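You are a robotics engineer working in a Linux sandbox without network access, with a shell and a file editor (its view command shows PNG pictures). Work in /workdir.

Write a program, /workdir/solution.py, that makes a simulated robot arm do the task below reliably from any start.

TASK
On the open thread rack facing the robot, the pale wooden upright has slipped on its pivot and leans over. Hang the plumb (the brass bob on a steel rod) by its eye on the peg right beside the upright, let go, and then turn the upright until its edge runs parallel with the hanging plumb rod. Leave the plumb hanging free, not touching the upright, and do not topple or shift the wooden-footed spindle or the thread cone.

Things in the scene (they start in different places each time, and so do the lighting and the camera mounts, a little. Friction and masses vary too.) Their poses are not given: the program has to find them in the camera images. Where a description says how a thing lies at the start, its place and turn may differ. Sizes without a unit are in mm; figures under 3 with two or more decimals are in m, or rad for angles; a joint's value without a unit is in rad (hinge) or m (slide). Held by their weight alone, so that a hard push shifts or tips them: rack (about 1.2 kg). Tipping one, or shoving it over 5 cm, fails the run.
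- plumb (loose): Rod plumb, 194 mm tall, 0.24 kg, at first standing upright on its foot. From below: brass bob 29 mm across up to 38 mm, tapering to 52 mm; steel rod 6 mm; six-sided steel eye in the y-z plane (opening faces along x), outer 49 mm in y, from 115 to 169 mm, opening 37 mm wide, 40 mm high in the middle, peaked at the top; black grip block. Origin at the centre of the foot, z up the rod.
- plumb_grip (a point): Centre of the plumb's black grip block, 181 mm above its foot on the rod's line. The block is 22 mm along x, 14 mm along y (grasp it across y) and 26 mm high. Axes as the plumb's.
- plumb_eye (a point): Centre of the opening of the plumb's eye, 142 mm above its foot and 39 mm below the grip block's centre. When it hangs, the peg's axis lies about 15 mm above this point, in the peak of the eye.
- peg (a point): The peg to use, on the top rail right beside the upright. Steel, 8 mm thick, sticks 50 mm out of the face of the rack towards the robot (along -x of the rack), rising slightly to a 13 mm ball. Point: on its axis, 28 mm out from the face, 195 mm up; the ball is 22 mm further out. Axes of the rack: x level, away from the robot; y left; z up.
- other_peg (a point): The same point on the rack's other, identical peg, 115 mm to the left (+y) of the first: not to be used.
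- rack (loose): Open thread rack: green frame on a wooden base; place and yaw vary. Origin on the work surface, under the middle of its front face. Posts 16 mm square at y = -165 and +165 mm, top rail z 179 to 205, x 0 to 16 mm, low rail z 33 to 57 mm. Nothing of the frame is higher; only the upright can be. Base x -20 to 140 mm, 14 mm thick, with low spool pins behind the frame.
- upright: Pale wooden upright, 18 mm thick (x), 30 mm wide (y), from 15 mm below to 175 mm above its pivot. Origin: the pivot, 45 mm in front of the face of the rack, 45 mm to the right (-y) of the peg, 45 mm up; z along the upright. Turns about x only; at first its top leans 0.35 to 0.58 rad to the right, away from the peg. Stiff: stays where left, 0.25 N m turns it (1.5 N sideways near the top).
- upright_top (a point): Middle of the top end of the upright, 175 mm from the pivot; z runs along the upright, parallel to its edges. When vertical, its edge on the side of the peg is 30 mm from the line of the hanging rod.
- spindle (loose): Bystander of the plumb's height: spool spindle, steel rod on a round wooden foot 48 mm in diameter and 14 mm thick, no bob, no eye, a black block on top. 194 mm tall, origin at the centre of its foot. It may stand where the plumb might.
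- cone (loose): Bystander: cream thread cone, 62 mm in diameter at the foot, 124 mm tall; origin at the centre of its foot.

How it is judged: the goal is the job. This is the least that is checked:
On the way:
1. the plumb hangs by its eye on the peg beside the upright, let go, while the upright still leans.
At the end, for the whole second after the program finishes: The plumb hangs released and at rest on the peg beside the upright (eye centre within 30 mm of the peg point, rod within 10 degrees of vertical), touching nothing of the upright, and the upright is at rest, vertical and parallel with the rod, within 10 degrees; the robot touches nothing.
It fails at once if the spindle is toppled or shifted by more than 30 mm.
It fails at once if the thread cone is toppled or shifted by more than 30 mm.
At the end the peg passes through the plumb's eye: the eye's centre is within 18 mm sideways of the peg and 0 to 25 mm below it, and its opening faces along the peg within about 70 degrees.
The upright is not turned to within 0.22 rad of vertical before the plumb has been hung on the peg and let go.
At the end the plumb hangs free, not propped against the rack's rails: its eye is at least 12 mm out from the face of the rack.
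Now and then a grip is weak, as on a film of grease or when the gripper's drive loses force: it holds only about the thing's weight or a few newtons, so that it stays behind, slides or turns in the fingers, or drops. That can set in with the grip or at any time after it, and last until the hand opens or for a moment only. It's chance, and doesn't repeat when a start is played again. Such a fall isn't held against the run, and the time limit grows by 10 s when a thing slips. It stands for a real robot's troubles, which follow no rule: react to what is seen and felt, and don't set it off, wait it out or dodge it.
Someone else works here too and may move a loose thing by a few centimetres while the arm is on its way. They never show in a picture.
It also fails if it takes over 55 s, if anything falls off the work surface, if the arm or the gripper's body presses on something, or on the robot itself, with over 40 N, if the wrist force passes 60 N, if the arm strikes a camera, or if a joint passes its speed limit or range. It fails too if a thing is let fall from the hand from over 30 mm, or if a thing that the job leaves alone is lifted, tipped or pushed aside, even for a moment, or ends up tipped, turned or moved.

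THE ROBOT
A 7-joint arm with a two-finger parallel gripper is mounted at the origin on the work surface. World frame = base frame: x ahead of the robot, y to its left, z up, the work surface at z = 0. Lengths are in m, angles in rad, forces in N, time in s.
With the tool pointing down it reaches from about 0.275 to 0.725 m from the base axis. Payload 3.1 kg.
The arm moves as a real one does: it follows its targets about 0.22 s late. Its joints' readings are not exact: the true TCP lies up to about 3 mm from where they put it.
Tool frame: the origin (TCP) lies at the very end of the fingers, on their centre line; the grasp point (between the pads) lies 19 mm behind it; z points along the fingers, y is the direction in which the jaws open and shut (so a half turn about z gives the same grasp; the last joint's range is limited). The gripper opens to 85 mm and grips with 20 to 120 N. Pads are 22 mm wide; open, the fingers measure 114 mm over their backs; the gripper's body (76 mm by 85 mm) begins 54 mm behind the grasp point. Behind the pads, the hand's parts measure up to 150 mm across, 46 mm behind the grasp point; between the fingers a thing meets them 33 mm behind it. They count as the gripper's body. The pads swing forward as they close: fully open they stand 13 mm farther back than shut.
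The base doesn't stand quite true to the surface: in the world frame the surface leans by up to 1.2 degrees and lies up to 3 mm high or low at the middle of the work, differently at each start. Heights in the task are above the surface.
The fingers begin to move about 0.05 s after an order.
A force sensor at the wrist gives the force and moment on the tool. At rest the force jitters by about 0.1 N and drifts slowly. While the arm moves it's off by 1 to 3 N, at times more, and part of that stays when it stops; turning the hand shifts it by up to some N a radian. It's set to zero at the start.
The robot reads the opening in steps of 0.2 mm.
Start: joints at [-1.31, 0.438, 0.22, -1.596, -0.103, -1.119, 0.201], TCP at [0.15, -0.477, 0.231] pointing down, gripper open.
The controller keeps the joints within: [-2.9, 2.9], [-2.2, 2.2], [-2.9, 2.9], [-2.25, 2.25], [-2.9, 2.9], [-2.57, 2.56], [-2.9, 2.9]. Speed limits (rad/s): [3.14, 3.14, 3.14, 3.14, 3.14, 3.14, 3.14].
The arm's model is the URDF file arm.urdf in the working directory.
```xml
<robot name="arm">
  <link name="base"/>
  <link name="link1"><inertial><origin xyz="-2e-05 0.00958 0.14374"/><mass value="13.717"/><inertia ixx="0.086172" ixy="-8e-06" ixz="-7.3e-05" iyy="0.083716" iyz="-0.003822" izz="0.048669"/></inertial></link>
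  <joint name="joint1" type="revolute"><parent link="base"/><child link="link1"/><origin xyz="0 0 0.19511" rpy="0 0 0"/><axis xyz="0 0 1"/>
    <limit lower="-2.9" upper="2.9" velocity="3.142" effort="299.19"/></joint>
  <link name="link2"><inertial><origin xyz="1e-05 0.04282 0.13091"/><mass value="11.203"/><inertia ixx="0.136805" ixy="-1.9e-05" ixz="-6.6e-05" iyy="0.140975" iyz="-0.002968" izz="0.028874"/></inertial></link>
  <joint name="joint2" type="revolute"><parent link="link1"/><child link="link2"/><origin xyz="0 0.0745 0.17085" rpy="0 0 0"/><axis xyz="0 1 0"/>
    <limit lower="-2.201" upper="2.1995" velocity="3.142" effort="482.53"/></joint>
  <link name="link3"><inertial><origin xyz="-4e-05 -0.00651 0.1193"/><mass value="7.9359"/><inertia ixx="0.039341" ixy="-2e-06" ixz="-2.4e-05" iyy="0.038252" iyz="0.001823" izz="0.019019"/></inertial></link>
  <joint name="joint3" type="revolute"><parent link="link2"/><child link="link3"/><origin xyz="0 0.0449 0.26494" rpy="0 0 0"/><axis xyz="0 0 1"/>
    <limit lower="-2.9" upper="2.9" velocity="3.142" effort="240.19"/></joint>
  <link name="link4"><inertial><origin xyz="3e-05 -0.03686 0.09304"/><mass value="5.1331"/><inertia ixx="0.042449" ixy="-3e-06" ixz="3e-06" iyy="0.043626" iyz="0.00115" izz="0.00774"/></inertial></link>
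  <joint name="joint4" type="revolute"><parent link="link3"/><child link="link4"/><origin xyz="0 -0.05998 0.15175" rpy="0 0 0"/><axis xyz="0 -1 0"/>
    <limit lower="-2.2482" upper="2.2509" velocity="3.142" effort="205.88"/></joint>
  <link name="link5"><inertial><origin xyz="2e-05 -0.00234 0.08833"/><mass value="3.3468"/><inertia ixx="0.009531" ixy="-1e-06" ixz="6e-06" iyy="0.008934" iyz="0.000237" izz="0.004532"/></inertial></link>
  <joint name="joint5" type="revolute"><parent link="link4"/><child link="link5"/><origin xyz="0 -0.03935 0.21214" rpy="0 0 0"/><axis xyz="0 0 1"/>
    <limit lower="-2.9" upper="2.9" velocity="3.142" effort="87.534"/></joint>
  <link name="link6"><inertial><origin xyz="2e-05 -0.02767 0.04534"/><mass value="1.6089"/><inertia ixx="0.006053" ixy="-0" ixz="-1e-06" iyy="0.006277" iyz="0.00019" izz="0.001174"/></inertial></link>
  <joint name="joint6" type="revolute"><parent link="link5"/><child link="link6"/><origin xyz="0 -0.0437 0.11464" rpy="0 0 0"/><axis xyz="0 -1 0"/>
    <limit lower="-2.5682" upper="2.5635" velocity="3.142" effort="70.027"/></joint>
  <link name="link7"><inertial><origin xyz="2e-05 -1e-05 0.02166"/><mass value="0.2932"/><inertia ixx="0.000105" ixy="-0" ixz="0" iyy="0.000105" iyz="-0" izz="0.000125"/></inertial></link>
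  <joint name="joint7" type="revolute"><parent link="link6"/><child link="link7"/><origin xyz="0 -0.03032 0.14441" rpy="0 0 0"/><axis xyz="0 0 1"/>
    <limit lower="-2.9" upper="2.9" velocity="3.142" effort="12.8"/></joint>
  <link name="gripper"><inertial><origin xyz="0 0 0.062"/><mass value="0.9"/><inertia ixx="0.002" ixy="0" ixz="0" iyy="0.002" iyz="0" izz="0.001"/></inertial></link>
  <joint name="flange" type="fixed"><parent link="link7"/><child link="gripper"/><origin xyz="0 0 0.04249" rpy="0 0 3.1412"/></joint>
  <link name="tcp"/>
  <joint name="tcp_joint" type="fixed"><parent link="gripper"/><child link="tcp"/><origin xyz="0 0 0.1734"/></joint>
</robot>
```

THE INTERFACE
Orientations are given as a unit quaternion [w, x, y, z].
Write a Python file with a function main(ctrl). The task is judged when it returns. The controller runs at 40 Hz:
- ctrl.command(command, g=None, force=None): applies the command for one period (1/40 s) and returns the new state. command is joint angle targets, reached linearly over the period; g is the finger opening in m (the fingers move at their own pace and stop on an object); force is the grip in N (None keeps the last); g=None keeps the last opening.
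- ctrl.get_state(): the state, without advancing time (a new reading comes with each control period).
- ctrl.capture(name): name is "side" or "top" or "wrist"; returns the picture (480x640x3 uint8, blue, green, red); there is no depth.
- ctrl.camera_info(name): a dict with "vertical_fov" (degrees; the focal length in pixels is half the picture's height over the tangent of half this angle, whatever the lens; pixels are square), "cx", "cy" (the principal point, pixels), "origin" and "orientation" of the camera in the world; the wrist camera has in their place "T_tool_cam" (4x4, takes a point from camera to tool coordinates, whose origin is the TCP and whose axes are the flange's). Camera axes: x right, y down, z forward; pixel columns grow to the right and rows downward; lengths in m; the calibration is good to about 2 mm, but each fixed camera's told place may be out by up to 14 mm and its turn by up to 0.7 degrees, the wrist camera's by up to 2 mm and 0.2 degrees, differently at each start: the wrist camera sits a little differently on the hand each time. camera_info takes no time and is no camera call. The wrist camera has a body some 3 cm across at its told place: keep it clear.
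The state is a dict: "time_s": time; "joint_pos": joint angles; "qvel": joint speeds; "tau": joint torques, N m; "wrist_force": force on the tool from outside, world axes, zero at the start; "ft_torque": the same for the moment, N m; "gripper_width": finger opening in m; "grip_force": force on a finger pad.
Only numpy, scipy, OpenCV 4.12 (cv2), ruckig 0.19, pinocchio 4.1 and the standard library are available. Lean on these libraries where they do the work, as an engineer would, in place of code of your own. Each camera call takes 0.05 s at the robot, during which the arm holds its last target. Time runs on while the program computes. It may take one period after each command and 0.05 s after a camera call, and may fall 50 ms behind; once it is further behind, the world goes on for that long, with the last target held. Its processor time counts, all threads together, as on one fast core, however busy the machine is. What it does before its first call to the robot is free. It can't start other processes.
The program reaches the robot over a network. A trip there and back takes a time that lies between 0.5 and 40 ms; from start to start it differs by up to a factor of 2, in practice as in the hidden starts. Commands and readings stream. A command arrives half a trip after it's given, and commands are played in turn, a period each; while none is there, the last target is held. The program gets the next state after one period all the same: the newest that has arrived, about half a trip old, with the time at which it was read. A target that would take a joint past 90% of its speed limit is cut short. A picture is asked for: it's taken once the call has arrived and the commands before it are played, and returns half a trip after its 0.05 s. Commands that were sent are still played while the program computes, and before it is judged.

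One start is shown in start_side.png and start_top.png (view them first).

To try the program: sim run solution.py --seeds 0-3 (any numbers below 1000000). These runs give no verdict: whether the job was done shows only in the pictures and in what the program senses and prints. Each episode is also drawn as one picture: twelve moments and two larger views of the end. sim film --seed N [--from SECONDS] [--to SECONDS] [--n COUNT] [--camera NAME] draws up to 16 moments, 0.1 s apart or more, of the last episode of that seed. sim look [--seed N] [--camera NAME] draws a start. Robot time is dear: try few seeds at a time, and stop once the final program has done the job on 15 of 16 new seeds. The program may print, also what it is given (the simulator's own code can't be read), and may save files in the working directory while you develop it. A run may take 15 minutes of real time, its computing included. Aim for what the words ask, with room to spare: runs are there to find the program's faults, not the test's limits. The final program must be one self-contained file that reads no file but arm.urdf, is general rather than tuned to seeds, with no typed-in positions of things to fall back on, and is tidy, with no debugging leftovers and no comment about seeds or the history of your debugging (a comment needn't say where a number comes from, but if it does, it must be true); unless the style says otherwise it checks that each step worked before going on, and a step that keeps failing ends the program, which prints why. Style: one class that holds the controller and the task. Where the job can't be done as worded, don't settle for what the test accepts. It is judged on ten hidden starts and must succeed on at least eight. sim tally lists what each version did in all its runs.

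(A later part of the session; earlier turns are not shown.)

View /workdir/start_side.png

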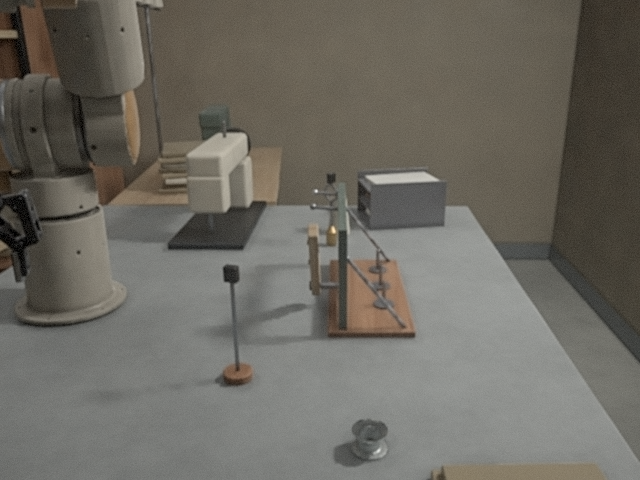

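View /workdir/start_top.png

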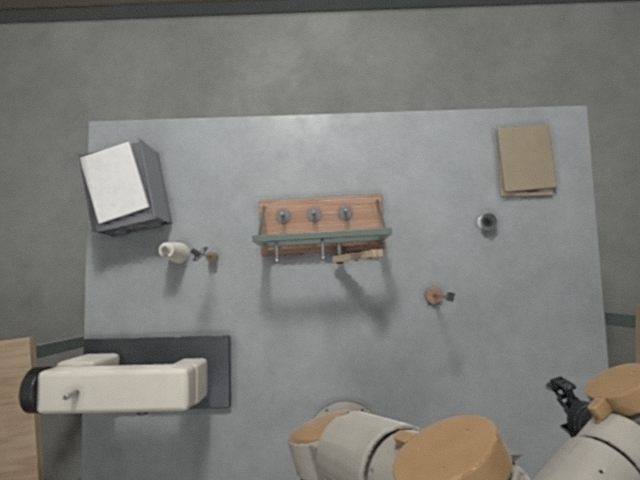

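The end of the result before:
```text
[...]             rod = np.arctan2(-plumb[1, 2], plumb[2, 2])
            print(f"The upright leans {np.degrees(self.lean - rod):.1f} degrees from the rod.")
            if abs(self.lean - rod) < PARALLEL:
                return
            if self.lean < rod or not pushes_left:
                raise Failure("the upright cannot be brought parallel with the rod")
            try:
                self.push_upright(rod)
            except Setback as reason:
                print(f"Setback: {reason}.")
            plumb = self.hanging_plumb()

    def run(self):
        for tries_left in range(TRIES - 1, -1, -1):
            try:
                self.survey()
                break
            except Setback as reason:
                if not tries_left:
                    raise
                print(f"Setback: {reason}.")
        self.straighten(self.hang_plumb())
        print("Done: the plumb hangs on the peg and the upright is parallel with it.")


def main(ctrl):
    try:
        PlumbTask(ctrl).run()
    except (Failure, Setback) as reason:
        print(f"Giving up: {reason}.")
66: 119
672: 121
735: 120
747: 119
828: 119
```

```bash
cd /workdir && cat -n solution.py | sed -n 1,480p
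```

```bash
cd /workdir && cat -n solution.py | sed -n 480,980p
```

```text
     1	"""Hang the plumb on the rack's peg, then turn the upright parallel to its rod.
     2	
     3	The fixed cameras give rough places. Exact poses come from fitting the outlines of
     4	models of the rack and the plumb to pictures from the wrist camera.
     5	Models are written in mm; everything else is in m, rad, N and s.
     6	"""
     7	from collections import namedtuple
     8	from itertools import islice, product
     9	
    10	import cv2
    11	import numpy as np
    12	import pinocchio as pin
    13	import ruckig
    14	from scipy.optimize import least_squares
    15	from scipy.spatial import ConvexHull
    16	from scipy.spatial.distance import cdist
    17	from scipy.spatial.transform import Rotation
    18	
    19	cv2.setNumThreads(1)
    20	
    21	Part = namedtuple("Part", "material vertices planes")      # a convex solid
    22	View = namedtuple("View", "pose focal centre maps tool width")
    23	Pace = namedtuple("Pace", "speed accel turn force")        # force: change that stops the move
    24	
    25	PERIOD = 1 / 40
    26	TIP = (0, 0, 0)
    27	FREE = Pace(0.6, 1.8, 2.3, 25.0)
    28	CARRY = Pace(0.13, 0.5, 1.0, 10.0)
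    29	NEAR = Pace(0.09, 0.5, 0.8, 7.0)
    30	LIFT = Pace(0.09, 0.5, 0.8, 25.0)
    31	SWING = Pace(0.25, 0.7, 1.5, 25.0)
    32	LOWER = Pace(0.02, 0.15, 0.2, 2.0)
    33	CREEP = Pace(0.006, 0.1, 0.2, 1.3)
    34	
    35	OPEN = 0.085
    36	GRIP_FORCE = 60.0
    37	PAD_HALF_WIDTH = 0.011
    38	TRIES = 4
    39	HOVER = 0.04                # above the grasp, for a close look
    40	CARRY_HEIGHT = 0.025        # of the plumb's foot above the table
    41	STAND_OFF = -0.1            # x in the rack's frame at which the carried plumb lines up with the peg
    42	
    43	BOB_HEIGHT, ROD_HEIGHT, EYE_HEIGHT, GRIP_HEIGHT = 0.022, 0.08, 0.142, 0.181
    44	TIP_HEIGHT = 0.174          # fingertips above the plumb's foot: on the block, clear of the eye
    45	BOB_RADIUS, ROD_WIDTH, BLOCK_WIDTH = 0.0145, 0.006, 0.014
    46	EYE_DROP = 0.015            # from the peg's axis to the centre of the hanging eye
    47	PEG = np.array([-0.028, 0.0, 0.195])
    48	PIVOT = np.array([-0.045, -0.045, 0.045])
    49	UPRIGHT_LENGTH, UPRIGHT_HALF_WIDTH = 0.175, 0.015
    50	START_LEAN = (0.35, 0.58)
    51	PUSH_RATE = 0.21
    52	PARALLEL = np.radians(2.0)
    53	
    54	# How far a fit may be expected to move the plumb from its guess: x, y, z, yaw, pitch, roll.
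    55	STANDING = (0.01, 0.01, 0.002, 0.3, 0.003, 0.003)
    56	PROPPED = (0.01, 0.01, 0.002, 0.3, 0.03, 0.03)
    57	LYING = (0.002, 0.01, 0.01, 0.3, 0.01, 0.1)
    58	IN_HAND = (0.004, 0.002, 0.002, 0.02, 0.05, 0.01)
    59	HANGING = (0.01, 0.002, 0.002, 0.2, 0.02, 0.05)
    60	FAIR_FIT, GOOD_FIT, SURE_FIT = 0.42, 0.48, 0.58
    61	
    62	WORK_AREA = np.array([(x, y) for x in np.arange(0.3, 0.62, 0.025) for y in np.arange(-0.3, 0.31, 0.025)
    63	                      if np.hypot(x, y) > 0.35])
    64	# Grasps on the lying plumb: distance from its foot, thickness there, angle of the hand to the rod.
    65	LYING_GRASPS = [(height, thickness, np.radians(slant))
    66	                for height, thickness, slants in ((0.184, BLOCK_WIDTH, (70, 88, 55)), (0.095, ROD_WIDTH, (72, 58, 84)))
    67	                for slant in slants]
    68	# Balls (x, y, z, radius) in the tool frame that cover the fingers, the camera and the wrist.
    69	HAND_BALLS = np.array([(0, 0, -0.015, 0.025), (0, -0.04, -0.065, 0.033), (0, 0.04, -0.065, 0.033),
    70	                       (0, 0, -0.12, 0.05), (0.084, 0.019, -0.143, 0.03), (0, 0, -0.2, 0.055),
    71	                       (0, 0, -0.28, 0.065), (0, 0, -0.36, 0.09)])
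    72	
    73	
    74	class Failure(Exception):
    75	    """The job cannot go on."""
    76	
    77	
    78	class Setback(Exception):
    79	    """A step went wrong and may be tried again."""
    80	
    81	
    82	# ---------------------------------------------------------------- geometry
    83	
    84	def frame(xyz=(0, 0, 0), yaw=0.0, pitch=0.0, roll=0.0):
    85	    pose = np.eye(4)
    86	    pose[:3, :3] = pin.rpy.rpyToMatrix(float(roll), float(pitch), float(yaw))
    87	    pose[:3, 3] = xyz
    88	    return pose
    89	
    90	
    91	def hand(xyz, yaw, pitch=0.0):
    92	    """Tool pointing down; the camera is on the side that yaw points to."""
    93	    return frame(xyz, yaw, pitch, np.pi)
    94	
    95	
    96	def apply(pose, points):
    97	    return np.asarray(points) @ pose[:3, :3].T + pose[:3, 3]
    98	
    99	
   100	def relative(base, pose):
   101	    return np.linalg.solve(base, pose)
   102	
   103	
   104	def heading(vector):
   105	    return np.arctan2(vector[1], vector[0])
   106	
   107	
   108	def angles_of(pose):
   109	    """Yaw, pitch and roll."""
   110	    return pin.rpy.matrixToRpy(pose[:3, :3].copy())[::-1]
   111	
   112	
   113	def wrap(angle):
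   114	    return (angle + np.pi) % (2 * np.pi) - np.pi
   115	
   116	
   117	def solid(material, vertices):
   118	    vertices = np.asarray(vertices, float) / 1000
   119	    return Part(material, vertices, np.unique(ConvexHull(vertices).equations.round(6), axis=0))
   120	
   121	
   122	def box(material, xs, ys, zs, bevel=0.0):
   123	    centre, half = np.mean([xs, ys, zs], axis=1), np.ptp([xs, ys, zs], axis=1) / 2
   124	    corners = [centre + np.multiply(signs, half - bevel * (1 - axis))
   125	               for signs in product((-1, 1), repeat=3) for axis in np.eye(3)]
   126	    return solid(material, np.unique(corners, axis=0))
   127	
   128	
   129	def turned(material, start, end, profile, sides):
   130	    """Solid of revolution; the profile lists (share of the way from start to end, radius)."""
   131	    axis = np.subtract(end, start)
   132	    u, v = np.linalg.svd(axis[None])[2][1:]
   133	    angles = np.arange(sides) * 2 * np.pi / sides
   134	    ring = np.outer(np.cos(angles), u) + np.outer(np.sin(angles), v)
   135	    return solid(material, np.vstack([start + s * axis + r * ring for s, r in profile]))
   136	
   137	
   138	def bar(start, end, radius):
   139	    return turned("steel", start, end, [(0, radius), (1, radius)], 10)
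   140	
   141	
   142	def ball(centre, radius):
   143	    rings = [((1 - np.cos(a)) / 2, radius * np.sin(a)) for a in np.linspace(0.3, np.pi - 0.3, 5)]
   144	    up = np.array([0, 0, radius])
   145	    return turned("steel", centre - up, centre + up, rings, 12)
   146	
   147	
   148	RACK = [box("wood", (-20, 140), (-180, 180), (0, 14)),
   149	        box("green", (0, 16), (-173, 173), (179, 205)),
   150	        box("green", (0, 16), (-165, 165), (33, 57)),
   151	        *[box("green", (0, 16), (y - 8, y + 8), (14, 179)) for y in (-165, 165)],
   152	        box("colour", (0, 16), (-173, 173), (204.9, 205)),      # the rails' top faces
   153	        box("colour", (0, 16), (-157, 157), (56.9, 57)),
   154	        *[bar((0, y, 192), (-50, y, 197), 4) for y in (0, 115)],
   155	        *[ball((-50, y, 197), 6.5) for y in (0, 115)]]
   156	UPRIGHT = [box("wood", (-9, 9), (-15, 15), (-15, 175), bevel=1.0)]
   157	EYE = [(0, 24.8 * np.sin(a), 142 + 24 * np.cos(a)) for a in np.arange(7) * np.pi / 3]
   158	PLUMB = [turned("brass", (0, 0, 0), (0, 0, 52), [(0, 14.5), (38 / 52, 14.5), (1, 4)], 16),
   159	         box("black", (-11, 11), (-7, 7), (168, 194), bevel=1.5),
   160	         bar((0, 0, 52), (0, 0, 117), 3),
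   161	         *[bar(a, b, 3) for a, b in zip(EYE, EYE[1:])]]
   162	FINGER = [box("hand", (-12, 12), (-8, 8), (-60, 1))]
   163	LINKAGE = [box("hand", (-22, 22), (-80, 80), (-90, -35))]
   164	TOP_GRASP = hand((0, 0, TIP_HEIGHT), 0, -0.15)      # slanted, so that the arm reaches a far peg
   165	
   166	
   167	def mount_error(x):
   168	    return frame((x[0], x[1], 0), 0, x[2], x[3])
   169	
   170	
   171	def rack_poses(x, view=None):
   172	    """Poses of rack and upright for x = place, yaw, pitch, roll and the upright's lean.
   173	
   174	    Four further parameters, if given, are the error of the wrist camera's mount.
   175	    """
   176	    rack = frame(x[:3], *x[3:6])
   177	    if len(x) > 7:
   178	        rack = view.pose @ relative(view.pose @ mount_error(x[7:]), rack)
   179	    return [rack, rack @ frame(PIVOT, roll=x[6])]
   180	
   181	
   182	def nudged(plumb, x, height):
   183	    """The plumb shifted by x[:3] and turned by x[3:6] about a point on its rod."""
   184	    return plumb @ frame(x[:3] + (0, 0, height), *x[3:6]) @ frame((0, 0, -height))
   185	
   186	
   187	# ---------------------------------------------------------------- pictures
   188	
   189	def material_maps(image):
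   190	    """Likeness of each pixel to each material, from colour ratios that shadows leave alone."""
   191	    smooth = cv2.GaussianBlur(image.astype(np.float32), (0, 0), 0.8)
   192	    blue, green, red = cv2.split(cv2.log(smooth + 4))
   193	    warm, verdant, light = red - blue, green - (red + blue) / 2, (red + green + blue) / 3
   194	    table = (np.abs(warm[::4, ::4]) < 0.25) & (light[::4, ::4] > np.log(50))
   195	    warm, verdant, light = (c - np.median(c[::4, ::4][table]) for c in (warm, verdant, light))
   196	    return {"green": np.clip((verdant - 0.3 * np.maximum(warm, 0)) / 0.1, 0, 1),
   197	            "wood": np.clip(warm / 0.45, 0, 1.5),
   198	            "brass": np.clip(warm / 0.3, 0, 1) * np.clip((verdant + 0.02) / 0.03, 0, 1),
   199	            "black": np.clip(-light / 0.6, 0, 1),
   200	            "steel": np.maximum(-light / 0.5, -0.2),
   201	            "colour": smooth / 100}
   202	
   203	
   204	def project(view, points):
   205	    local = (np.asarray(points) - view.pose[:3, 3]) @ view.pose[:3, :3]
   206	    return view.centre + view.focal * local[..., :2] / np.maximum(local[..., 2:], 0.01)
   207	
   208	
   209	def sample(image, pixels, border=cv2.BORDER_CONSTANT):
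   210	    return cv2.remap(image, pixels.astype(np.float32), None, cv2.INTER_LINEAR, borderMode=border)
   211	
   212	
   213	def blobs(view, material, level, table, height):
   214	    """(place on the table, area in m^2, mean likeness) of each patch of a material."""
   215	    likeness = view.maps[material]
   216	    _, labels, stats, centres = cv2.connectedComponentsWithStats((likeness > level).astype(np.uint8))
   217	    sums = np.bincount(labels.ravel(), likeness.ravel())
   218	    camera = relative(table, view.pose)
   219	    found = []
   220	    for count, centre, total in zip(stats[1:, cv2.CC_STAT_AREA], centres[1:], sums[1:]):
   221	        ray = camera[:3, :3] @ np.append((centre - view.centre) / view.focal, 1)
   222	        depth = (height - camera[2, 3]) / ray[2]
   223	        if count >= 6 and depth > 0:
   224	            found.append(((camera[:3, 3] + depth * ray)[:2], count * (depth / view.focal) ** 2, total / count))
   225	    return found
   226	
   227	
   228	def hidden(points, eye, part):
   229	    """Which of the points the part hides from the eye, all in the part's frame."""
   230	    normals, offsets = part.planes[:, :3], part.planes[:, 3] + 3e-4
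   231	    rate = (points - eye) @ normals.T
   232	    with np.errstate(divide="ignore", invalid="ignore"):
   233	        crossing = -(normals @ eye + offsets) / rate
   234	    enter = np.where(rate < 0, crossing, 0).max(axis=1)
   235	    return enter < np.minimum(np.where(rate >= 0, crossing, 1).min(axis=1), 1)
   236	
   237	
   238	def hand_bodies(view):
   239	    if view.tool is None:
   240	        return []
   241	    back = -0.013 * (view.width / OPEN) ** 2
   242	    return [(LINKAGE, view.tool @ frame((0, 0, back))),
   243	            *[(FINGER, view.tool @ frame((0, s * (view.width / 2 + 0.007), back))) for s in (-1, 1)]]
   244	
   245	
   246	def placed(poses, owner, points):
   247	    poses = np.asarray(poses)[owner]
   248	    return np.einsum("nij,nj->ni", poses[:, :3, :3], points) + poses[:, :3, 3]
   249	
   250	
   251	def outline(view, bodies, poses, others=()):
   252	    """Visible points on the parts' silhouettes: body, material, point, outward normal, pixel."""
   253	    rows = []
   254	    for index, (body, pose) in enumerate(zip(bodies, poses)):
   255	        for part in body:
   256	            pixels = project(view, apply(pose, part.vertices))
   257	            hull = cv2.convexHull(pixels.astype(np.float32), returnPoints=False).ravel()
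   258	            hull = np.append(hull, hull[0])
   259	            sides = np.diff(pixels[hull], axis=0)
   260	            lengths = np.linalg.norm(sides, axis=1) + 1e-9
   261	            ends = np.cumsum(lengths)
   262	            along = np.arange(0, ends[-1], max(5.0, ends[-1] / 200))
   263	            k = np.searchsorted(ends, along)
   264	            share = ((ends[k] - along) / lengths[k])[:, None]
   265	            rows.append((np.full(len(k), index), np.full(len(k), part.material),
   266	                         share * part.vertices[hull[k]] + (1 - share) * part.vertices[hull[k + 1]],
   267	                         sides[k][:, ::-1] * (1, -1) / lengths[k, None]))
   268	    owner, material, points, normals = (np.concatenate(column) for column in zip(*rows))
   269	    world = placed(poses, owner, points)
   270	    pixels = project(view, world)
   271	    keep = np.all((pixels > 6) & (pixels < (633, 473)), axis=1)
   272	    for body, pose in [*zip(bodies, poses), *others, *hand_bodies(view)]:
   273	        inverse = np.linalg.inv(pose)
   274	        local, eye = apply(inverse, world), apply(inverse, view.pose[:3, 3])
   275	        for part in body:
   276	            keep[keep] = ~hidden(local[keep], eye, part)
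   277	    return owner[keep], material[keep], points[keep], normals[keep], pixels[keep]
   278	
   279	
   280	def find_edges(view, material, pixels, normals, reach):
   281	    """Offset along each normal, and strength, of the best edge of that material within reach."""
   282	    if reach <= 4:      # close in, plain contrast places the green frame's edges best
   283	        material = np.where(material == "green", "colour", material)
   284	    steps = np.arange(-reach - 1, reach + 2)
   285	    grid = pixels[:, None] + steps[:, None] * normals[:, None]
   286	    steps = steps[1:-1]
   287	    strength = np.zeros((len(pixels), len(steps)))
   288	    for name in np.unique(material):
   289	        profile = sample(view.maps[name], grid[material == name], cv2.BORDER_REPLICATE)
   290	        drop = profile[:, :-2] - profile[:, 2:]
   291	        strength[material == name] = np.linalg.norm(drop, axis=2) if name == "colour" else np.maximum(drop, 0)
   292	    if reach > 6:
   293	        strength[material == "colour"] = 0
   294	    best = np.argmax(strength * np.exp(-0.5 * (steps / reach) ** 2), axis=1).clip(1, len(steps) - 2)
   295	    before, peak, after = (strength[np.arange(len(best)), best + i] for i in (-1, 0, 1))
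   296	    vertex = 0.5 * (after - before) / np.maximum(2 * peak - before - after, 1e-6)
   297	    return steps[best] + vertex.clip(-1, 1), peak
   298	
   299	
   300	def fit(views, bodies, poses_of, guess, spread, reach, others=()):
   301	    """Adjust the parameters until the bodies' outlines lie on the pictures' edges.
   302	
   303	    spread says how far each parameter may be expected from the guess, and reach how many
   304	    pixels off the outlines may start. Returns the parameters and, for each material, the
   305	    share of its outline that lies on an edge.
   306	    """
   307	    guess, spread = np.array(guess, float), np.array(spread, float)
   308	    x = guess
   309	    for reach in [r for r in (36, 24, 16, 12, 8, 6, 5, 3, 3) if r <= reach]:
   310	        matches, weights, materials = [], [], []
   311	        for view in views:
   312	            owner, material, points, normals, pixels = outline(view, bodies, poses_of(x, view), others)
   313	            offset, strength = find_edges(view, material, pixels, normals, reach)
   314	            matches.append((view, owner, points, normals, pixels + offset[:, None] * normals))
   315	            weights.append(np.minimum(strength / 0.3, 1) * (strength > 0.08) * np.where(material == "steel", 0.6, 1))
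   316	            materials.append(material)
   317	        weight, material = np.concatenate(weights), np.concatenate(materials)
   318	
   319	        def errors(x):
   320	            return np.concatenate([
   321	                ((project(view, placed(poses_of(x, view), owner, points)) - edges) * normals).sum(axis=1)
   322	                for view, owner, points, normals, edges in matches])
   323	
   324	        def residuals(x):
   325	            error = errors(x)
   326	            softened = error / (1 + (error / max(1.0, reach / 4)) ** 2) ** 0.4
   327	            return np.append(1.5 / reach * weight * softened, (x - guess) / spread)
   328	
   329	        x = least_squares(residuals, x, x_scale=spread, max_nfev=8, ftol=1e-3).x
   330	    on_edge = (weight > 0) & (np.abs(errors(x)) < 2)
   331	    return x, {name: on_edge[material == name].sum() / max(np.sum(material == name), 8)
   332	               for name in ("green", "wood", "brass", "black", "steel")}
   333	
   334	
   335	def scan_for_rack(view, table, xs, ys, yaws):
   336	    """The place and yaw on the table, among those given, that best explain the rack's colours."""
   337	    along = np.linspace(-0.165, 0.165, 12)
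   338	    probes = [("green", 2, [(0.008, y, 0.2) for y in along]),
   339	              ("wood", 1, [(x, y, 0.014) for x in (-0.012, 0.13) for y in along]),
   340	              ("wood", 1, [(x, y, 0.014) for x in (-0.012, 0.06, 0.12) for y in (-0.17, 0.17)]),
   341	              ("wood", -1, [(x, y, 0.014) for x in (-0.012, 0.06, 0.12) for y in (-0.192, 0.192)])]
   342	    places = np.array([(x, y, 0) for x in xs for y in ys])
   343	    scores = [sum(weight * sample(view.maps[name], project(
   344	        view, apply(table, places[:, None] + apply(frame(yaw=yaw), points)))).mean(axis=1)
   345	        for name, weight, points in probes) for yaw in yaws]
   346	    k, n = np.unravel_index(np.argmax(scores), np.shape(scores))
   347	    return table @ frame(places[n], yaws[k])
   348	
   349	
   350	# ---------------------------------------------------------------- timing
   351	
   352	def extent(change):
   353	    """Distance and angle covered by a change of the tool's coordinates."""
   354	    return np.linalg.norm(change[:3]) + 1e-6, np.abs(change[3:]).max() + 1e-6
   355	
   356	
   357	def profile(change, pace):
   358	    """Share of a move done after each period, with limited speed, acceleration and jerk."""
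   359	    distance, angle = extent(change)
   360	    accel = min(pace.accel / distance, 2.5 * pace.turn / angle)
   361	    request = ruckig.InputParameter(1)
   362	    request.current_position, request.target_position = [0.0], [1.0]
   363	    request.max_velocity = [min(pace.speed / distance, pace.turn / angle)]
   364	    request.max_acceleration, request.max_jerk = [accel], [10 * accel]
   365	    motion = ruckig.Trajectory(1)
   366	    ruckig.Ruckig(1).calculate(request, motion)
   367	    times = np.linspace(0, motion.duration, int(motion.duration / PERIOD) + 2)[1:]
   368	    return [motion.at_time(t)[0][0] for t in times]
   369	
   370	
   371	def coarse(change):
   372	    distance, angle = extent(change)
   373	    return np.linspace(0, 1, int(max(distance / 0.05, angle / 0.2)) + 2)[1:]
   374	
   375	
   376	# ---------------------------------------------------------------- the task
   377	
   378	class PlumbTask:
   379	    """Holds the controller and does the job."""
   380	
   381	    def __init__(self, ctrl):
   382	        self.ctrl = ctrl
   383	        self.model = pin.buildModelFromUrdf("arm.urdf")
   384	        self.data = self.model.createData()
   385	        self.tcp = self.model.getFrameId("tcp")
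   386	        self.state = ctrl.get_state()
   387	        self.joints = np.array(self.state["joint_pos"])    # the last target
   388	        self.forces = [np.array(self.state["wrist_force"])]
   389	        self.opening, self.grip = OPEN, GRIP_FORCE
   390	        self.held_width = None      # finger opening on the plumb, while it is held
   391	        self.firm = False           # whether that grip has kept its force
   392	        self.mount = np.eye(4)      # correction to the wrist camera's told pose
   393	        self.table = np.eye(4)      # the work surface, with the world's x and y
   394	        self.rack, self.lean = None, np.mean(START_LEAN)
   395	        self.places = []            # where on the table the plumb may be
   396	        self.bystanders = []
   397	
   398	    # ---- the arm
   399	
   400	    def forward(self, joints):
   401	        pin.framesForwardKinematics(self.model, self.data, np.asarray(joints))
   402	        return self.data.oMf[self.tcp].homogeneous.copy()
   403	
   404	    def inverse(self, pose, elbow, joints):
   405	        """Joints near those given that reach the pose with the third joint at elbow."""
   406	        for _ in range(20):
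   407	            now = self.forward(joints)
   408	            error = np.r_[pose[:3, 3] - now[:3, 3], pin.log3(pose[:3, :3] @ now[:3, :3].T), elbow - joints[2]]
   409	            if np.abs(error).max() < 1e-5:
   410	                if np.all(np.abs(joints) < self.model.upperPositionLimit - 0.03):
   411	                    return joints
   412	                break
   413	            jacobian = pin.computeFrameJacobian(self.model, self.data, joints, self.tcp, pin.LOCAL_WORLD_ALIGNED)
   414	            joints = joints + np.linalg.solve(np.vstack([jacobian, np.eye(7)[2]]), error).clip(-0.3, 0.3)
   415	        raise Setback(f"{pose[:3, 3].round(3)} is out of the arm's reach")
   416	
   417	    def coordinates(self, pose, elbow, pivot):
   418	        """Place of the pivot, yaw, pitch, roll and elbow; the yaw is unwrapped to suit the last joint."""
   419	        yaw, pitch, roll = angles_of(pose @ frame(roll=-np.pi))
   420	        outward = heading(pose[:3, 3])
   421	        return np.r_[apply(pose, pivot), outward + wrap(yaw - outward), pitch, roll, elbow]
   422	
   423	    def way(self, joints, goal, timing, pivot):
   424	        """Joint path to the goal on which the pivot, a point in the tool frame, moves straight.
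   425	
   426	        timing turns the change of coordinates into the shares of the way at which to sample it.
   427	        """
   428	        start = self.coordinates(self.forward(joints), joints[2], pivot)
   429	        change = self.coordinates(goal, 0.0, pivot) - start
   430	        path = [joints]
   431	        for c in start + np.outer(timing(change), change):
   432	            pose = frame(c[:3], *c[3:6]) @ frame(roll=np.pi) @ frame(np.negative(pivot))
   433	            path.append(self.inverse(pose, c[6], path[-1]))
   434	        return np.array(path)
   435	
   436	    def plan(self, goal, pace, pivot):
   437	        """Joint targets, one for each period, slowed down where the joints would be too fast."""
   438	        path = self.way(self.joints, goal, lambda change: profile(change, pace), pivot)
   439	        haste = np.abs(np.diff(path, axis=0) / (PERIOD * self.model.velocityLimit)).max() / 0.75
   440	        if haste > 4:
   441	            raise Setback("the move passes a singular pose of the arm")
   442	        ticks = np.linspace(0, len(path) - 1, int(np.ceil((len(path) - 1) * max(haste, 1))) + 1)[1:]
   443	        return np.column_stack([np.interp(ticks, np.arange(len(path)), q) for q in path.T])
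   444	
   445	    def rehearse(self, joints, moves):
   446	        """Coarse joint path through (goal, pivot) moves, or None if the arm cannot follow them."""
   447	        path = np.array([joints])
   448	        try:
   449	            for goal, pivot in moves:
   450	                path = np.vstack([path, self.way(path[-1], goal, coarse, pivot)[1:]])
   451	        except Setback:
   452	            return None
   453	        return path if np.abs(np.diff(path, axis=0)).max() < 0.6 else None
   454	
   455	    def step(self, joints=None):
   456	        if joints is not None:
   457	            self.joints = joints
   458	        self.state = self.ctrl.command(self.joints, self.opening, self.grip)
   459	        self.forces = self.forces[-7:] + [np.array(self.state["wrist_force"])]
   460	        if self.held_width is not None and self.state["gripper_width"] < self.held_width / 2:
   461	            self.held_width = None
   462	            raise Setback("the plumb slipped out of the fingers")
   463	        if self.held_width is not None and self.firm and self.state["grip_force"] < self.grip / 4:
   464	            self.firm = False
   465	            raise Setback("the grip has lost its force")
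   466	
   467	    def wait(self, seconds):
   468	        for _ in range(round(seconds / PERIOD)):
   469	            self.step()
   470	
   471	    def tool(self):
   472	        return self.forward(self.state["joint_pos"])
   473	
   474	    def settle(self, tolerance=0.001):
   475	        """Wait until the tool has caught up with its target."""
   476	        goal = self.forward(self.joints)
   477	        for _ in range(48):
   478	            self.step()
   479	            error = relative(goal, self.tool())
   480	            if np.linalg.norm(error[:3, 3]) + 0.2 * np.linalg.norm(pin.log3(error[:3, :3])) < tolerance:
```

```text
   480	            if np.linalg.norm(error[:3, 3]) + 0.2 * np.linalg.norm(pin.log3(error[:3, :3])) < tolerance:
   481	                return
   482	
   483	    def follow(self, path, force):
   484	        """Play joint targets. Returns False, having stopped, if the wrist force changes by that much."""
   485	        rest = np.mean(self.forces, axis=0)
   486	        for joints in path:
   487	            self.step(joints)
   488	            if np.linalg.norm(np.mean(self.forces[-3:], axis=0) - rest) > force:
   489	                self.step(np.array(self.state["joint_pos"]))
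   490	                return False
   491	        return True
   492	
   493	    def advance(self, goal, pace, pivot=TIP):
   494	        return self.follow(self.plan(goal, pace, pivot), pace.force)
   495	
   496	    def move(self, goal, pace, pivot=TIP):
   497	        if not self.advance(goal, pace, pivot):
   498	            raise Setback("the hand met something on its way")
   499	
   500	    def raised(self, pose, rise):
   501	        return frame(rise * self.table[:3, 2]) @ pose
   502	
   503	    def shifted(self, rise):
   504	        """The present target, raised along the surface's normal."""
   505	        return self.raised(self.forward(self.joints), rise)
   506	
   507	    def rise_to(self, height, pace=FREE):
   508	        rise = height - relative(self.table, self.forward(self.joints))[2, 3]
   509	        if rise > 0.002:
   510	            self.move(self.shifted(rise), pace)
   511	
   512	    def touch_down(self, depth, pace):
   513	        """Lower the hand until its load is borne. Returns whether it was, within that depth."""
   514	        self.settle()
   515	        self.wait(0.1)
   516	        goal, laden = self.shifted(-depth), np.mean(self.forces, axis=0)[2]
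   517	        for _ in range(TRIES):
   518	            path = self.plan(goal, pace, TIP)
   519	            arrived = self.follow([*path, *[path[-1]] * 10], pace.force)
   520	            self.wait(0.1)
   521	            if np.mean(self.forces[-4:], axis=0)[2] - laden > 1.2:
   522	                return True
   523	            if arrived:
   524	                break
   525	        return False
   526	
   527	    def set_fingers(self, opening, force=GRIP_FORCE):
   528	        """Order an opening and wait until the fingers stand still."""
   529	        self.opening, self.grip = opening, force
   530	        widths = []
   531	        while len(widths) < 8 or (np.ptp(widths[-4:]) > 0.0003 and len(widths) < 60):
   532	            self.step()
   533	            widths.append(self.state["gripper_width"])
   534	        return widths[-1]
   535	
   536	    # ---- seeing
   537	
   538	    def look(self, camera="wrist"):
   539	        if camera == "wrist":
   540	            self.settle(0.0015)
   541	        maps = material_maps(self.ctrl.capture(camera))
   542	        self.state = self.ctrl.get_state()
   543	        info = self.ctrl.camera_info(camera)
   544	        if camera == "wrist":
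   545	            tool = self.tool()
   546	            pose = tool @ info["T_tool_cam"] @ self.mount
   547	        else:
   548	            tool, pose = None, frame(info["origin"])
   549	            pose[:3, :3] = Rotation.from_quat(info["orientation"], scalar_first=True).as_matrix()
   550	        focal = 240 / np.tan(np.radians(info["vertical_fov"]) / 2)
   551	        return View(pose, focal, np.array([info["cx"], info["cy"]]), maps, tool, self.state["gripper_width"])
   552	
   553	    def rack_bodies(self):
   554	        return [(RACK, self.rack), (UPRIGHT, self.rack @ frame(PIVOT, roll=self.lean))]
   555	
   556	    def fit_rack(self, views, reach, tilt, lean, others=()):
   557	        """Bring the rack's pose and the upright's lean up to date. Returns whether they fit.
   558	
   559	        tilt and lean say how uncertain those angles are. Two views, taken with the hand
   560	        turned round, also correct the camera's mount.
   561	        """
   562	        guess = [*self.rack[:3, 3], *angles_of(self.rack), self.lean]
   563	        spread = [0.03, 0.03, max(tilt / 3, 0.002), 0.1, tilt, tilt, lean]
   564	        if len(views) > 1:
   565	            guess, spread = guess + [0] * 4, spread + [0.004, 0.004, 0.002, 0.002]
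   566	        x, support = fit(views, [RACK, UPRIGHT], rack_poses, guess, spread, reach, others)
   567	        if support["green"] + support["wood"] + 0.5 * support["steel"] < 1.1:
   568	            return False
   569	        self.rack, self.lean = rack_poses(x[:7])[0], x[6]
   570	        if len(views) > 1:
   571	            self.mount = self.mount @ mount_error(x[7:])
   572	        return True
   573	
   574	    def search_rack(self, view, tilt, lean, others=()):
   575	        """Find the rack anew within some centimetres of where it was last seen."""
   576	        last, offsets = relative(self.table, self.rack), np.arange(-0.07, 0.071, 0.005)
   577	        self.rack = scan_for_rack(view, self.table, last[0, 3] + offsets, last[1, 3] + offsets,
   578	                                  heading(last[:, 0]) + np.linspace(-0.24, 0.24, 17))
   579	        if self.fit_rack([view], 36, tilt, lean, others):
   580	            return True
   581	        self.rack = self.table @ last
   582	        return False
   583	
   584	    def track_rack(self, view, plumb, lean=0.002):
   585	        """Follow the rack, should it have shifted. Returns whether it was made out."""
   586	        others = [(PLUMB, plumb)]
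   587	        return self.fit_rack([view], 16, 0.002, lean, others) or self.search_rack(view, 0.002, lean, others)
   588	
   589	    def under_rack(self, place, margin):
   590	        x, y, _ = apply(relative(self.rack, self.table), [*place, 0])
   591	        return abs(x - 0.06) < 0.08 + margin and abs(y) < 0.18 + margin
   592	
   593	    def bob_places(self, view):
   594	        """Places on the table where the view shows something like the bob, likeliest first."""
   595	        spots = [(likeness * min(area, 5e-4), place)
   596	                 for place, area, likeness in blobs(view, "brass", 0.4, self.table, BOB_HEIGHT)
   597	                 if 5e-5 < area < 2.2e-3 and place[0] > 0.24 and np.linalg.norm(place) < 0.8
   598	                 and not self.under_rack(place, 0.0)]
   599	        return [place for _, place in sorted(spots, key=lambda spot: -spot[0])]
   600	
   601	    def fit_plumb(self, view, guess, spread, height=GRIP_HEIGHT, reach=12):
   602	        """The plumb's pose near the guess, and how well it fits, from 0 to 1."""
   603	        x, support = fit([view], [PLUMB], lambda x, _: [nudged(guess, x, height)], np.zeros(6), spread, reach,
   604	                         self.rack_bodies())
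   605	        quality = np.mean([support[name] for name in ("brass", "black", "steel")])
   606	        return nudged(guess, x, height), min(quality, 3 * support["steel"], 2 * support["black"])
   607	
   608	    def block_bearings(self, view, bob, tilts, azimuths):
   609	        """The two (tilt, azimuth) from the bob at which the view shows most like a black block."""
   610	        tilt, azimuth = (grid.ravel() for grid in np.meshgrid(tilts, azimuths))
   611	        axes = np.column_stack([np.sin(tilt) * np.cos(azimuth), np.sin(tilt) * np.sin(azimuth), np.cos(tilt)])
   612	        blocks = apply(self.table, bob + (GRIP_HEIGHT - BOB_HEIGHT) * axes)
   613	        ring = np.array([(np.cos(a), np.sin(a)) for a in np.arange(10) * np.pi / 5]) @ view.pose[:3, :2].T
   614	        inner, outer = (sample(view.maps["black"], project(view, blocks[:, None] + radius * ring)).mean(axis=1)
   615	                        for radius in (0.007, 0.022))
   616	        first = np.argmax(inner - outer)
   617	        second = np.argmax(np.where(np.linalg.norm(blocks - blocks[first], axis=1) > 0.015, inner - outer, -1))
   618	        return [(tilt[k], azimuth[k]) for k in (first, second)]
   619	
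   620	    def postures(self, view, place):
   621	        """Yield guesses and their spread for a plumb with its bob there: upright, propped and lying."""
   622	        def tipped(bob, tilt, azimuth, spin):
   623	            return self.table @ frame(bob, azimuth, tilt) @ frame((0, 0, -BOB_HEIGHT), spin)
   624	
   625	        spins, azimuths = np.arange(12) * np.pi / 12, np.radians(np.arange(0, 360, 2))
   626	        bob = np.append(place, BOB_HEIGHT)
   627	        yield [tipped(bob, 0, 0, spin) for spin in spins], STANDING
   628	        for bearing in self.block_bearings(view, bob, np.radians(np.arange(1, 21)), azimuths):
   629	            yield [tipped(bob, *bearing, spin) for spin in spins], PROPPED
   630	        bob = np.append(place, BOB_RADIUS)
   631	        for bearing in self.block_bearings(view, bob, [np.pi / 2 + 0.02], azimuths):
   632	            yield [tipped(bob, *bearing, 0)], LYING
   633	
   634	    def plumb_in_view(self, view):
   635	        """The pose of the plumb on the table that fits the view best, or None."""
   636	        def edginess(guess):
   637	            _, material, _, normals, pixels = outline(view, [PLUMB[1:]], [guess])
   638	            return np.minimum(find_edges(view, material, pixels, normals, 5)[1], 0.4).sum() / max(len(pixels), 40)
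   639	
   640	        best, best_quality = None, GOOD_FIT
   641	        for place in self.bob_places(view)[:3]:
   642	            for guesses, spread in self.postures(view, place):
   643	                for guess in sorted(guesses, key=edginess)[-2:]:
   644	                    plumb, quality = self.fit_plumb(view, guess, spread, BOB_HEIGHT)
   645	                    if quality > best_quality:
   646	                        best, best_quality = plumb, quality
   647	                if best_quality > SURE_FIT:
   648	                    return best
   649	        return best
   650	
   651	    def plumb_in_hand(self, view, expected, slack=1.0):
   652	        """The plumb's pose in the tool frame, or None unless it is close to that expected."""
   653	        guess = view.tool @ expected
   654	        plumb, quality = self.fit_plumb(view, guess, IN_HAND)
   655	        marks = [(0, 0, EYE_HEIGHT), (0, 0, BOB_HEIGHT)]
   656	        eye, bob = np.linalg.norm(project(view, apply(plumb, marks)) - project(view, apply(guess, marks)), axis=1)
   657	        if quality < FAIR_FIT or eye > 4 * slack or bob > 10 * slack:       # pixels
   658	            return None
   659	        return relative(view.tool, plumb)
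   660	
   661	    def check_hold(self, view, held, slack=1.0):
   662	        held = self.plumb_in_hand(view, held, slack)
   663	        if held is None:
   664	            raise Setback("the plumb slid in the fingers")
   665	        return held
   666	
   667	    # ---- keeping clear
   668	
   669	    def obstacles(self):
   670	        """Balls (x, y, z, radius) over the table that cover the rack and the bystanders."""
   671	        ys, zs = np.linspace(-0.165, 0.165, 12), np.linspace(0.02, 0.19, 7)
   672	        rack = [(x, y, z) for y in ys for x, z in ((0, 0.01), (0.06, 0.01), (0.12, 0.01), (0.008, 0.045), (0.008, 0.19))]
   673	        rack += [(0.008, y, z) for y in ys[[0, -1]] for z in zs] + [(-0.04, y, PEG[2]) for y in (0, 0.115)]
   674	        rack += [*apply(frame(PIVOT, roll=self.lean), [(0, 0, z - 0.02) for z in zs])]
   675	        return np.array([(*centre, 0.014) for centre in apply(relative(self.table, self.rack), rack)]
   676	                        + [(*place, z, 0.035) for place in self.bystanders for z in zs[:-1]])
   677	
   678	    def elbow_room(self, places):
   679	        """Level distance from places on the table to the nearest obstacle."""
   680	        x, y, _, radius = self.obstacles().T
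   681	        return (np.hypot(places[..., :1] - x, places[..., 1:] - y) - radius).min(axis=-1)
   682	
   683	    def detour(self, start, goal):
   684	        """The via point of the shortest way across the table that keeps clear of things."""
   685	        vias = np.vstack([(start + goal) / 2, WORK_AREA])
   686	        share = np.linspace(0, 1, 10)[:, None, None]
   687	        ways = np.concatenate([start + share * (vias - start), vias + share * (goal - vias)])
   688	        crowding = np.maximum(0.075 - self.elbow_room(ways[1:]), 0) / 0.015
   689	        steps = np.linalg.norm(np.diff(ways, axis=0), axis=2)
   690	        return vias[np.argmin((steps * (1 + crowding ** 2)).sum(axis=0))]
   691	
   692	    def clearance(self, path, balls):
   693	        """Least gap along a joint path from balls fixed in the tool frame to the obstacles and the table.
   694	
   695	        The first ball, at the fingertips, may touch the table.
   696	        """
   697	        obstacles, least = self.obstacles(), np.inf
   698	        for joints in path:
   699	            centres = apply(relative(self.table, self.forward(joints)), balls[:, :3])
   700	            if np.any((centres[:, 0] < 0.3) & (centres[:, 1] > 0.18) | (np.abs(centres[:, 1]) > 0.45)):
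   701	                return -np.inf      # outside the work area, where other things stand
   702	            least = min(least, (cdist(centres, obstacles[:, :3]) - balls[:, 3:] - obstacles[:, 3]).min(),
   703	                        (centres[1:, 2] - balls[1:, 3]).min())
   704	        return least
   705	
   706	    # ---- finding things
   707	
   708	    def front_side(self):
   709	        """The way round in which the last joint can turn the camera furthest to the robot's side."""
   710	        return 1 if heading(self.rack[:3, 3]) > heading(self.rack[:, 0]) else -1
   711	
   712	    def look_from_front(self):
   713	        self.opening = OPEN
   714	        self.rise_to(0.26)
   715	        side = self.front_side()
   716	        goal = self.rack @ hand((-0.08, -0.03 - 0.01 * side, 0.29), side * 2.7, 0.26)
   717	        if self.rehearse(self.joints, [(goal, TIP)]) is None:       # too far out to turn the hand
   718	            self.move(frame(-0.07 * self.rack[:3, 0]) @ self.forward(self.joints), FREE)
   719	        self.move(goal, FREE)
   720	        return self.look()
   721	
   722	    def survey(self):
   723	        """Find the rack, the surface and the bystanders, and note where the plumb may be."""
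   724	        top, side = self.look("top"), self.look("side")
   725	        self.rack = scan_for_rack(top, self.table, np.arange(0.35, 0.8, 0.01), np.arange(-0.3, 0.3, 0.01),
   726	                                  np.linspace(-0.6, 0.6, 17))
   727	        if not self.fit_rack([top], 8, 0.003, 0.2):
   728	            raise Setback("the top camera does not show the rack")
   729	        self.places = self.bob_places(top)[:2] + self.bob_places(side)[:1]
   730	        self.bystanders = [place for place, area, _ in blobs(top, "wood", 0.13, self.table, 0.03)
   731	                           if 1.7e-3 < area < 9e-3 and not self.under_rack(place, 0.03)]
   732	        self.rise_to(0.26)
   733	        self.move(self.rack @ hand((-0.11, 0, 0.34), 0, -0.35), FREE)
   734	        above = self.look()
   735	        if not (self.search_rack(above, 0.015, 0.2) and self.fit_rack([above, self.look_from_front()], 24, 0.015, 0.2)):
   736	            raise Setback("the rack does not match the wrist camera's pictures")
   737	        normal = self.rack[:3, 2]
   738	        self.table = self.rack @ frame(yaw=-heading(self.rack[:, 0]))
   739	        self.table[:3, 3] = normal * (normal @ self.rack[:3, 3])
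   740	
   741	    def pose_over(self, place):
   742	        place = place * np.clip(np.linalg.norm(place), 0.36, 0.64) / np.linalg.norm(place)
   743	        return self.table @ hand((*place, 0.30), heading(place))
   744	
   745	    def find_plumb(self):
   746	        """Look at the likely places, then along the front of the rack, until the plumb is seen."""
   747	        peg, *along = apply(relative(self.table, self.rack), [PEG, *[(-0.125, y, 0) for y in (0, -0.25, 0.25)]])[:, :2]
   748	        in_the_open = [place for place in self.places if np.linalg.norm(place - peg) > 0.08]
   749	        self.opening = OPEN
   750	        for place in in_the_open + along:
   751	            self.rise_to(0.26)
   752	            self.move(self.pose_over(place), FREE)
   753	            plumb = self.plumb_in_view(self.look())
   754	            if plumb is not None:
   755	                self.places = [relative(self.table, plumb)[:2, 3]]
   756	                return plumb
   757	        raise Setback("the plumb is not to be seen standing or lying on the table")
   758	
   759	    def hanging_plumb(self):
   760	        """Look at the rack from the front. Returns the plumb in the rack's frame if it hangs on the peg."""
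   761	        view = self.look_from_front()
   762	        rest = frame(PEG - (0, 0, EYE_DROP + EYE_HEIGHT))
   763	        if not self.track_rack(view, self.rack @ rest, lean=0.2):
   764	            raise Failure("the rack cannot be made out from the front")
   765	        for out in (0.0, 0.012, -0.012):
   766	            plumb, quality = self.fit_plumb(view, self.rack @ frame((-out, 0, 0)) @ rest, HANGING,
   767	                                            EYE_HEIGHT + EYE_DROP, 16)
   768	            if quality > FAIR_FIT:
   769	                return relative(self.rack, plumb)
   770	        return None
   771	
   772	    # ---- handling the plumb
   773	
   774	    def close_on(self, thickness, force):
   775	        width = self.set_fingers(0.0, force)
   776	        if not thickness - 0.004 < width < thickness + 0.002:
   777	            raise Setback(f"the fingers closed to {1000 * width:.0f} mm, not on the plumb")
   778	        self.held_width, self.firm = width, True
   779	
   780	    def release(self):
   781	        """Open gently, draw the fingers back, and remember the place."""
   782	        self.held_width = None
   783	        self.settle()
   784	        self.places = [relative(self.table, self.tool())[:2, 3]]
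   785	        for opening in self.state["gripper_width"] + np.linspace(0, 0.005, 12):
   786	            self.opening = opening
   787	            self.step()
   788	        self.set_fingers(max(self.opening, 0.036))
   789	        self.move(self.forward(self.joints) @ frame((0, 0, -0.05)), SWING)
   790	
   791	    def reach_for(self, plumb):
   792	        """Bring the open fingers round the standing plumb's block, following it if it is moved."""
   793	        hover = HOVER
   794	        for _ in range(2 * TRIES):
   795	            if plumb[:3, 0] @ self.rack[:3, 0] < 0:
   796	                plumb = plumb @ frame(yaw=np.pi)
   797	            room = self.elbow_room(relative(self.table, plumb)[:2, 3])
   798	            self.opening = float(np.clip(2 * (room - 0.03), 0.04, 0.07))
   799	            self.move(self.raised(plumb @ TOP_GRASP, hover), FREE if hover else NEAR)
   800	            view = self.look()
   801	            seen, quality = self.fit_plumb(view, plumb, STANDING)
   802	            if quality > GOOD_FIT and np.linalg.norm((seen - plumb)[:2, 3]) < (0.008 if hover else 0.004):
   803	                if not hover:
   804	                    return
   805	                plumb, hover = seen, 0.0
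   806	                continue
   807	            self.rise_to(TIP_HEIGHT + HOVER, CARRY)
   808	            plumb, hover = self.plumb_in_view(view), HOVER
   809	            if plumb is None or not self.stands(plumb):
   810	                raise Setback("the plumb no longer stands under the hand")
   811	        raise Setback("the plumb does not keep still")
   812	
   813	    def pick(self, plumb):
   814	        """Grasp the standing plumb by its block and lift it. Returns its pose in the tool frame."""
   815	        self.reach_for(plumb)
   816	        self.close_on(BLOCK_WIDTH, GRIP_FORCE)
   817	        held = self.plumb_in_hand(self.look(), np.linalg.inv(TOP_GRASP), slack=3.0)
   818	        if held is None:
   819	            raise Setback("the block does not sit well between the pads")
   820	        self.move(self.shifted(CARRY_HEIGHT), LIFT)
   821	        return self.check_hold(self.look(), held, slack=1.5)     # the block settles as the foot lifts
   822	
   823	    def hang(self, held):
   824	        """Carry the plumb to the peg, thread its eye, lower it until the peg bears it and let go."""
   825	        def at(x, foot_height):
   826	            return self.rack @ frame((x, 0, foot_height)) @ np.linalg.inv(held)
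   827	
   828	        start, goal = (relative(self.table, pose) for pose in (self.forward(self.joints), at(STAND_OFF, CARRY_HEIGHT)))
   829	        via = goal.copy()
   830	        via[:2, 3] = self.detour(start[:2, 3], goal[:2, 3])
   831	        if np.linalg.norm((via - (start + goal) / 2)[:2, 3]) > 0.001:
   832	            self.move(self.table @ via, CARRY)
   833	        self.move(self.table @ goal, CARRY)
   834	        threading = PEG[2] - EYE_HEIGHT
   835	        for x in (-0.072, PEG[0]):
   836	            view = self.look()
   837	            held = self.check_hold(view, held)
   838	            if not self.track_rack(view, view.tool @ held) and x == PEG[0]:
   839	                raise Setback("the peg cannot be made out in front of the eye")
   840	            self.move(at(x, threading), NEAR)
   841	        # A plumb that slides in the fingers from here on comes to rest on the peg.
   842	        if self.plumb_in_hand(self.look(), held) is not None:
   843	            self.move(at(PEG[0], threading - EYE_DROP + 0.005), NEAR)
   844	        if not self.touch_down(0.014, CREEP) and self.plumb_in_hand(self.look(), held) is not None:
   845	            self.move(at(PEG[0], threading), NEAR)
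   846	            self.move(at(STAND_OFF, threading), NEAR)
   847	            raise Setback("the peg did not take the plumb's weight")
   848	        self.release()
   849	
   850	    def stands(self, plumb):
   851	        return plumb[:3, 2] @ self.table[:3, 2] > 0.9
   852	
   853	    def raisings(self, plumb):
   854	        """Yield the ways the arm can stand the lying plumb up: clearance, grasp and moves."""
   855	        lying = relative(self.table, plumb)
   856	        lying = frame(lying[:3, 3], heading(lying[:, 2]), np.arccos(lying[2, 2]))
   857	        middle = apply(lying, (0, 0, ROD_HEIGHT))[:2]
   858	        spots = WORK_AREA[::3][self.elbow_room(WORK_AREA[::3]) > 0.08]
   859	        spots = spots[np.argsort(np.linalg.norm(spots - middle, axis=1))][:48:6]
   860	        for (height, thickness, slant), flip in product(LYING_GRASPS, (np.pi, 0)):
   861	            depth = (apply(lying, (0, 0, height))[2] - 0.004 - PAD_HALF_WIDTH * np.cos(slant)) / np.sin(slant)
   862	            grasp = frame((0, 0, height), pitch=-slant) @ hand((0, 0, -depth), flip)
   863	            rod = apply(np.linalg.inv(grasp), [(0, 0, z) for z in (BOB_HEIGHT, ROD_HEIGHT, EYE_HEIGHT, GRIP_HEIGHT)])
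   864	            balls = np.vstack([HAND_BALLS, np.column_stack([rod, [BOB_RADIUS] * 4])])
   865	            take = self.table @ lying @ grasp
   866	            reach = [(self.raised(take, 0.22), TIP), (take @ frame((0, 0, -0.05)), TIP), (take, TIP),
   867	                     (self.raised(take, 0.03), TIP)]
   868	            path = self.rehearse(self.joints, reach)
   869	            room = -1 if path is None else self.clearance(path, HAND_BALLS)
   870	            if room < 0:
   871	                continue
   872	            for spot, turn in product(spots, np.radians((90, -90, 120, -120, 60, -60, 150, -150))):
   873	                bob = self.table @ frame((*spot, BOB_HEIGHT + 0.02), heading(spot) + turn)
   874	                flat, stand = (bob @ frame(pitch=p) @ frame((0, 0, -BOB_HEIGHT)) @ grasp for p in (np.pi / 2, 0))
   875	                moves = [(flat, rod[1]), (stand, rod[0])]
   876	                raising = self.rehearse(path[-1], moves)
   877	                if raising is None:
   878	                    continue
   879	                back = self.raised(stand, -0.02) @ frame((0, 0, -0.05))
   880	                leaving = self.rehearse(raising[-1], [(back, TIP), (self.raised(back, 0.26 - height), TIP),
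   881	                                                      (self.pose_over(spot), TIP)])
   882	                if leaving is not None:
   883	                    gap = min(room, self.clearance(raising, balls), self.clearance(leaving, HAND_BALLS))
   884	                    yield gap, thickness, reach + moves
   885	
   886	    def stand_up(self, plumb):
   887	        """Take the lying plumb, carry it to where the arm has room, and swing it onto its foot."""
   888	        best = (0.0, None, None)
   889	        for option in islice(self.raisings(plumb), 150):
   890	            best = max(best, option, key=lambda o: o[0])
   891	            if best[0] > 0.012:
   892	                break
   893	        _, thickness, moves = best
   894	        if moves is None:
   895	            raise Failure("the fallen plumb lies where the hand cannot raise it")
   896	        self.opening = thickness + 0.028
   897	        for (goal, pivot), pace in zip(moves[:3], (FREE, FREE, NEAR)):
   898	            self.move(goal, pace, pivot)
   899	        self.settle()
   900	        self.close_on(thickness, 110.0)
   901	        for goal, pivot in moves[3:]:
   902	            self.move(goal, SWING, pivot)
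   903	        self.move(self.shifted(-0.01), NEAR)
   904	        if not self.touch_down(0.02, LOWER):
   905	            raise Setback("the plumb's foot did not meet the table")
   906	        self.release()
   907	
   908	    def by_peg(self, distance):
   909	        return np.linalg.norm((relative(self.rack, self.tool())[:3, 3] - PEG)[:2]) < distance
   910	
   911	    def put_down(self):
   912	        """After a setback, lower the plumb onto the peg or the table if it is still held, and let go."""
   913	        try:
   914	            if self.held_width is not None:
   915	                threaded = self.by_peg(0.017)
   916	                if self.by_peg(0.055) and not threaded:
   917	                    out = STAND_OFF - relative(self.rack, self.forward(self.joints))[0, 3]
   918	                    self.move(frame(out * self.rack[:3, 0]) @ self.forward(self.joints), NEAR)
   919	                height = relative(self.table, self.forward(self.joints))[2, 3]
   920	                self.touch_down(0.02 if threaded else np.clip(height - 0.008, 0, 0.065), LOWER)
   921	        except Setback as reason:
   922	            print(f"While putting it down, {reason}.")
   923	        self.release()
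   924	
   925	    def hang_plumb(self):
   926	        """Get the plumb onto the peg, wherever setbacks leave it. Returns its pose in the rack's frame."""
   927	        for _ in range(TRIES):
   928	            try:
   929	                plumb = self.find_plumb()
   930	                if not self.stands(plumb):
   931	                    self.stand_up(plumb)
   932	                    plumb = self.find_plumb()
   933	                if not self.stands(plumb):
   934	                    raise Setback("the plumb fell over again")
   935	                self.hang(self.pick(plumb))
   936	            except Setback as reason:
   937	                print(f"Setback: {reason}.")
   938	                self.put_down()
   939	            plumb = self.hanging_plumb() if self.by_peg(0.035) else None
   940	            if plumb is not None:
   941	                return plumb
   942	        raise Failure(f"the plumb is not on the peg after {TRIES} tries")
   943	
   944	    # ---- the upright
   945	
   946	    def push_upright(self, target):
   947	        """Turn the upright towards the peg, with the side of the shut fingers on its top corner.
   948	
   949	        The fingers creep upward as they push, so that their friction helps to turn it, and
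   950	        for a far rack they slant away from the robot, which keeps the arm within its reach.
   951	        """
   952	        def at(lean, depth):
   953	            corner = apply(frame(PIVOT, roll=lean), (0, -UPRIGHT_HALF_WIDTH, UPRIGHT_LENGTH))
   954	            tips = hand((0, -PAD_HALF_WIDTH, -depth), self.front_side() * np.pi / 2)
   955	            return self.rack @ frame(corner, pitch=-slant) @ tips
   956	
   957	        slant = np.interp(np.linalg.norm(self.rack[:2, 3]), (0.52, 0.7), (0, 0.3))
   958	        start = self.lean + 0.06
   959	        self.opening = 0.0
   960	        self.move(at(start, -0.05), FREE)
   961	        self.move(at(start, 0.016), CARRY)
   962	        path = [self.joints]
   963	        periods = int(max(1.0, (start - target) / PUSH_RATE) / PERIOD)
   964	        for share in (1 - np.cos(np.linspace(0, np.pi, periods))) / 2:
   965	            path.append(self.inverse(at(start + share * (target - start), 0.016 - 0.008 * share), 0.0, path[-1]))
   966	        if self.follow(path, NEAR.force):
   967	            self.settle()
   968	        corner = relative(self.rack, self.tool())[1, 3] + PAD_HALF_WIDTH
   969	        self.lean = min(self.lean, np.arcsin((PIVOT[1] - UPRIGHT_HALF_WIDTH - corner) / UPRIGHT_LENGTH))
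   970	        self.move(at(self.lean + 0.05, 0.005), NEAR)
   971	        self.move(at(self.lean + 0.08, -0.04), SWING)
   972	
   973	    def straighten(self, plumb):
   974	        """Push and look again until the upright runs parallel with the hanging rod."""
   975	        for pushes_left in range(TRIES, -1, -1):
   976	            if plumb is None:
   977	                raise Failure("the plumb no longer hangs on the peg")
   978	            rod = np.arctan2(-plumb[1, 2], plumb[2, 2])
   979	            print(f"The upright leans {np.degrees(self.lean - rod):.1f} degrees from the rod.")
   980	            if abs(self.lean - rod) < PARALLEL:
```

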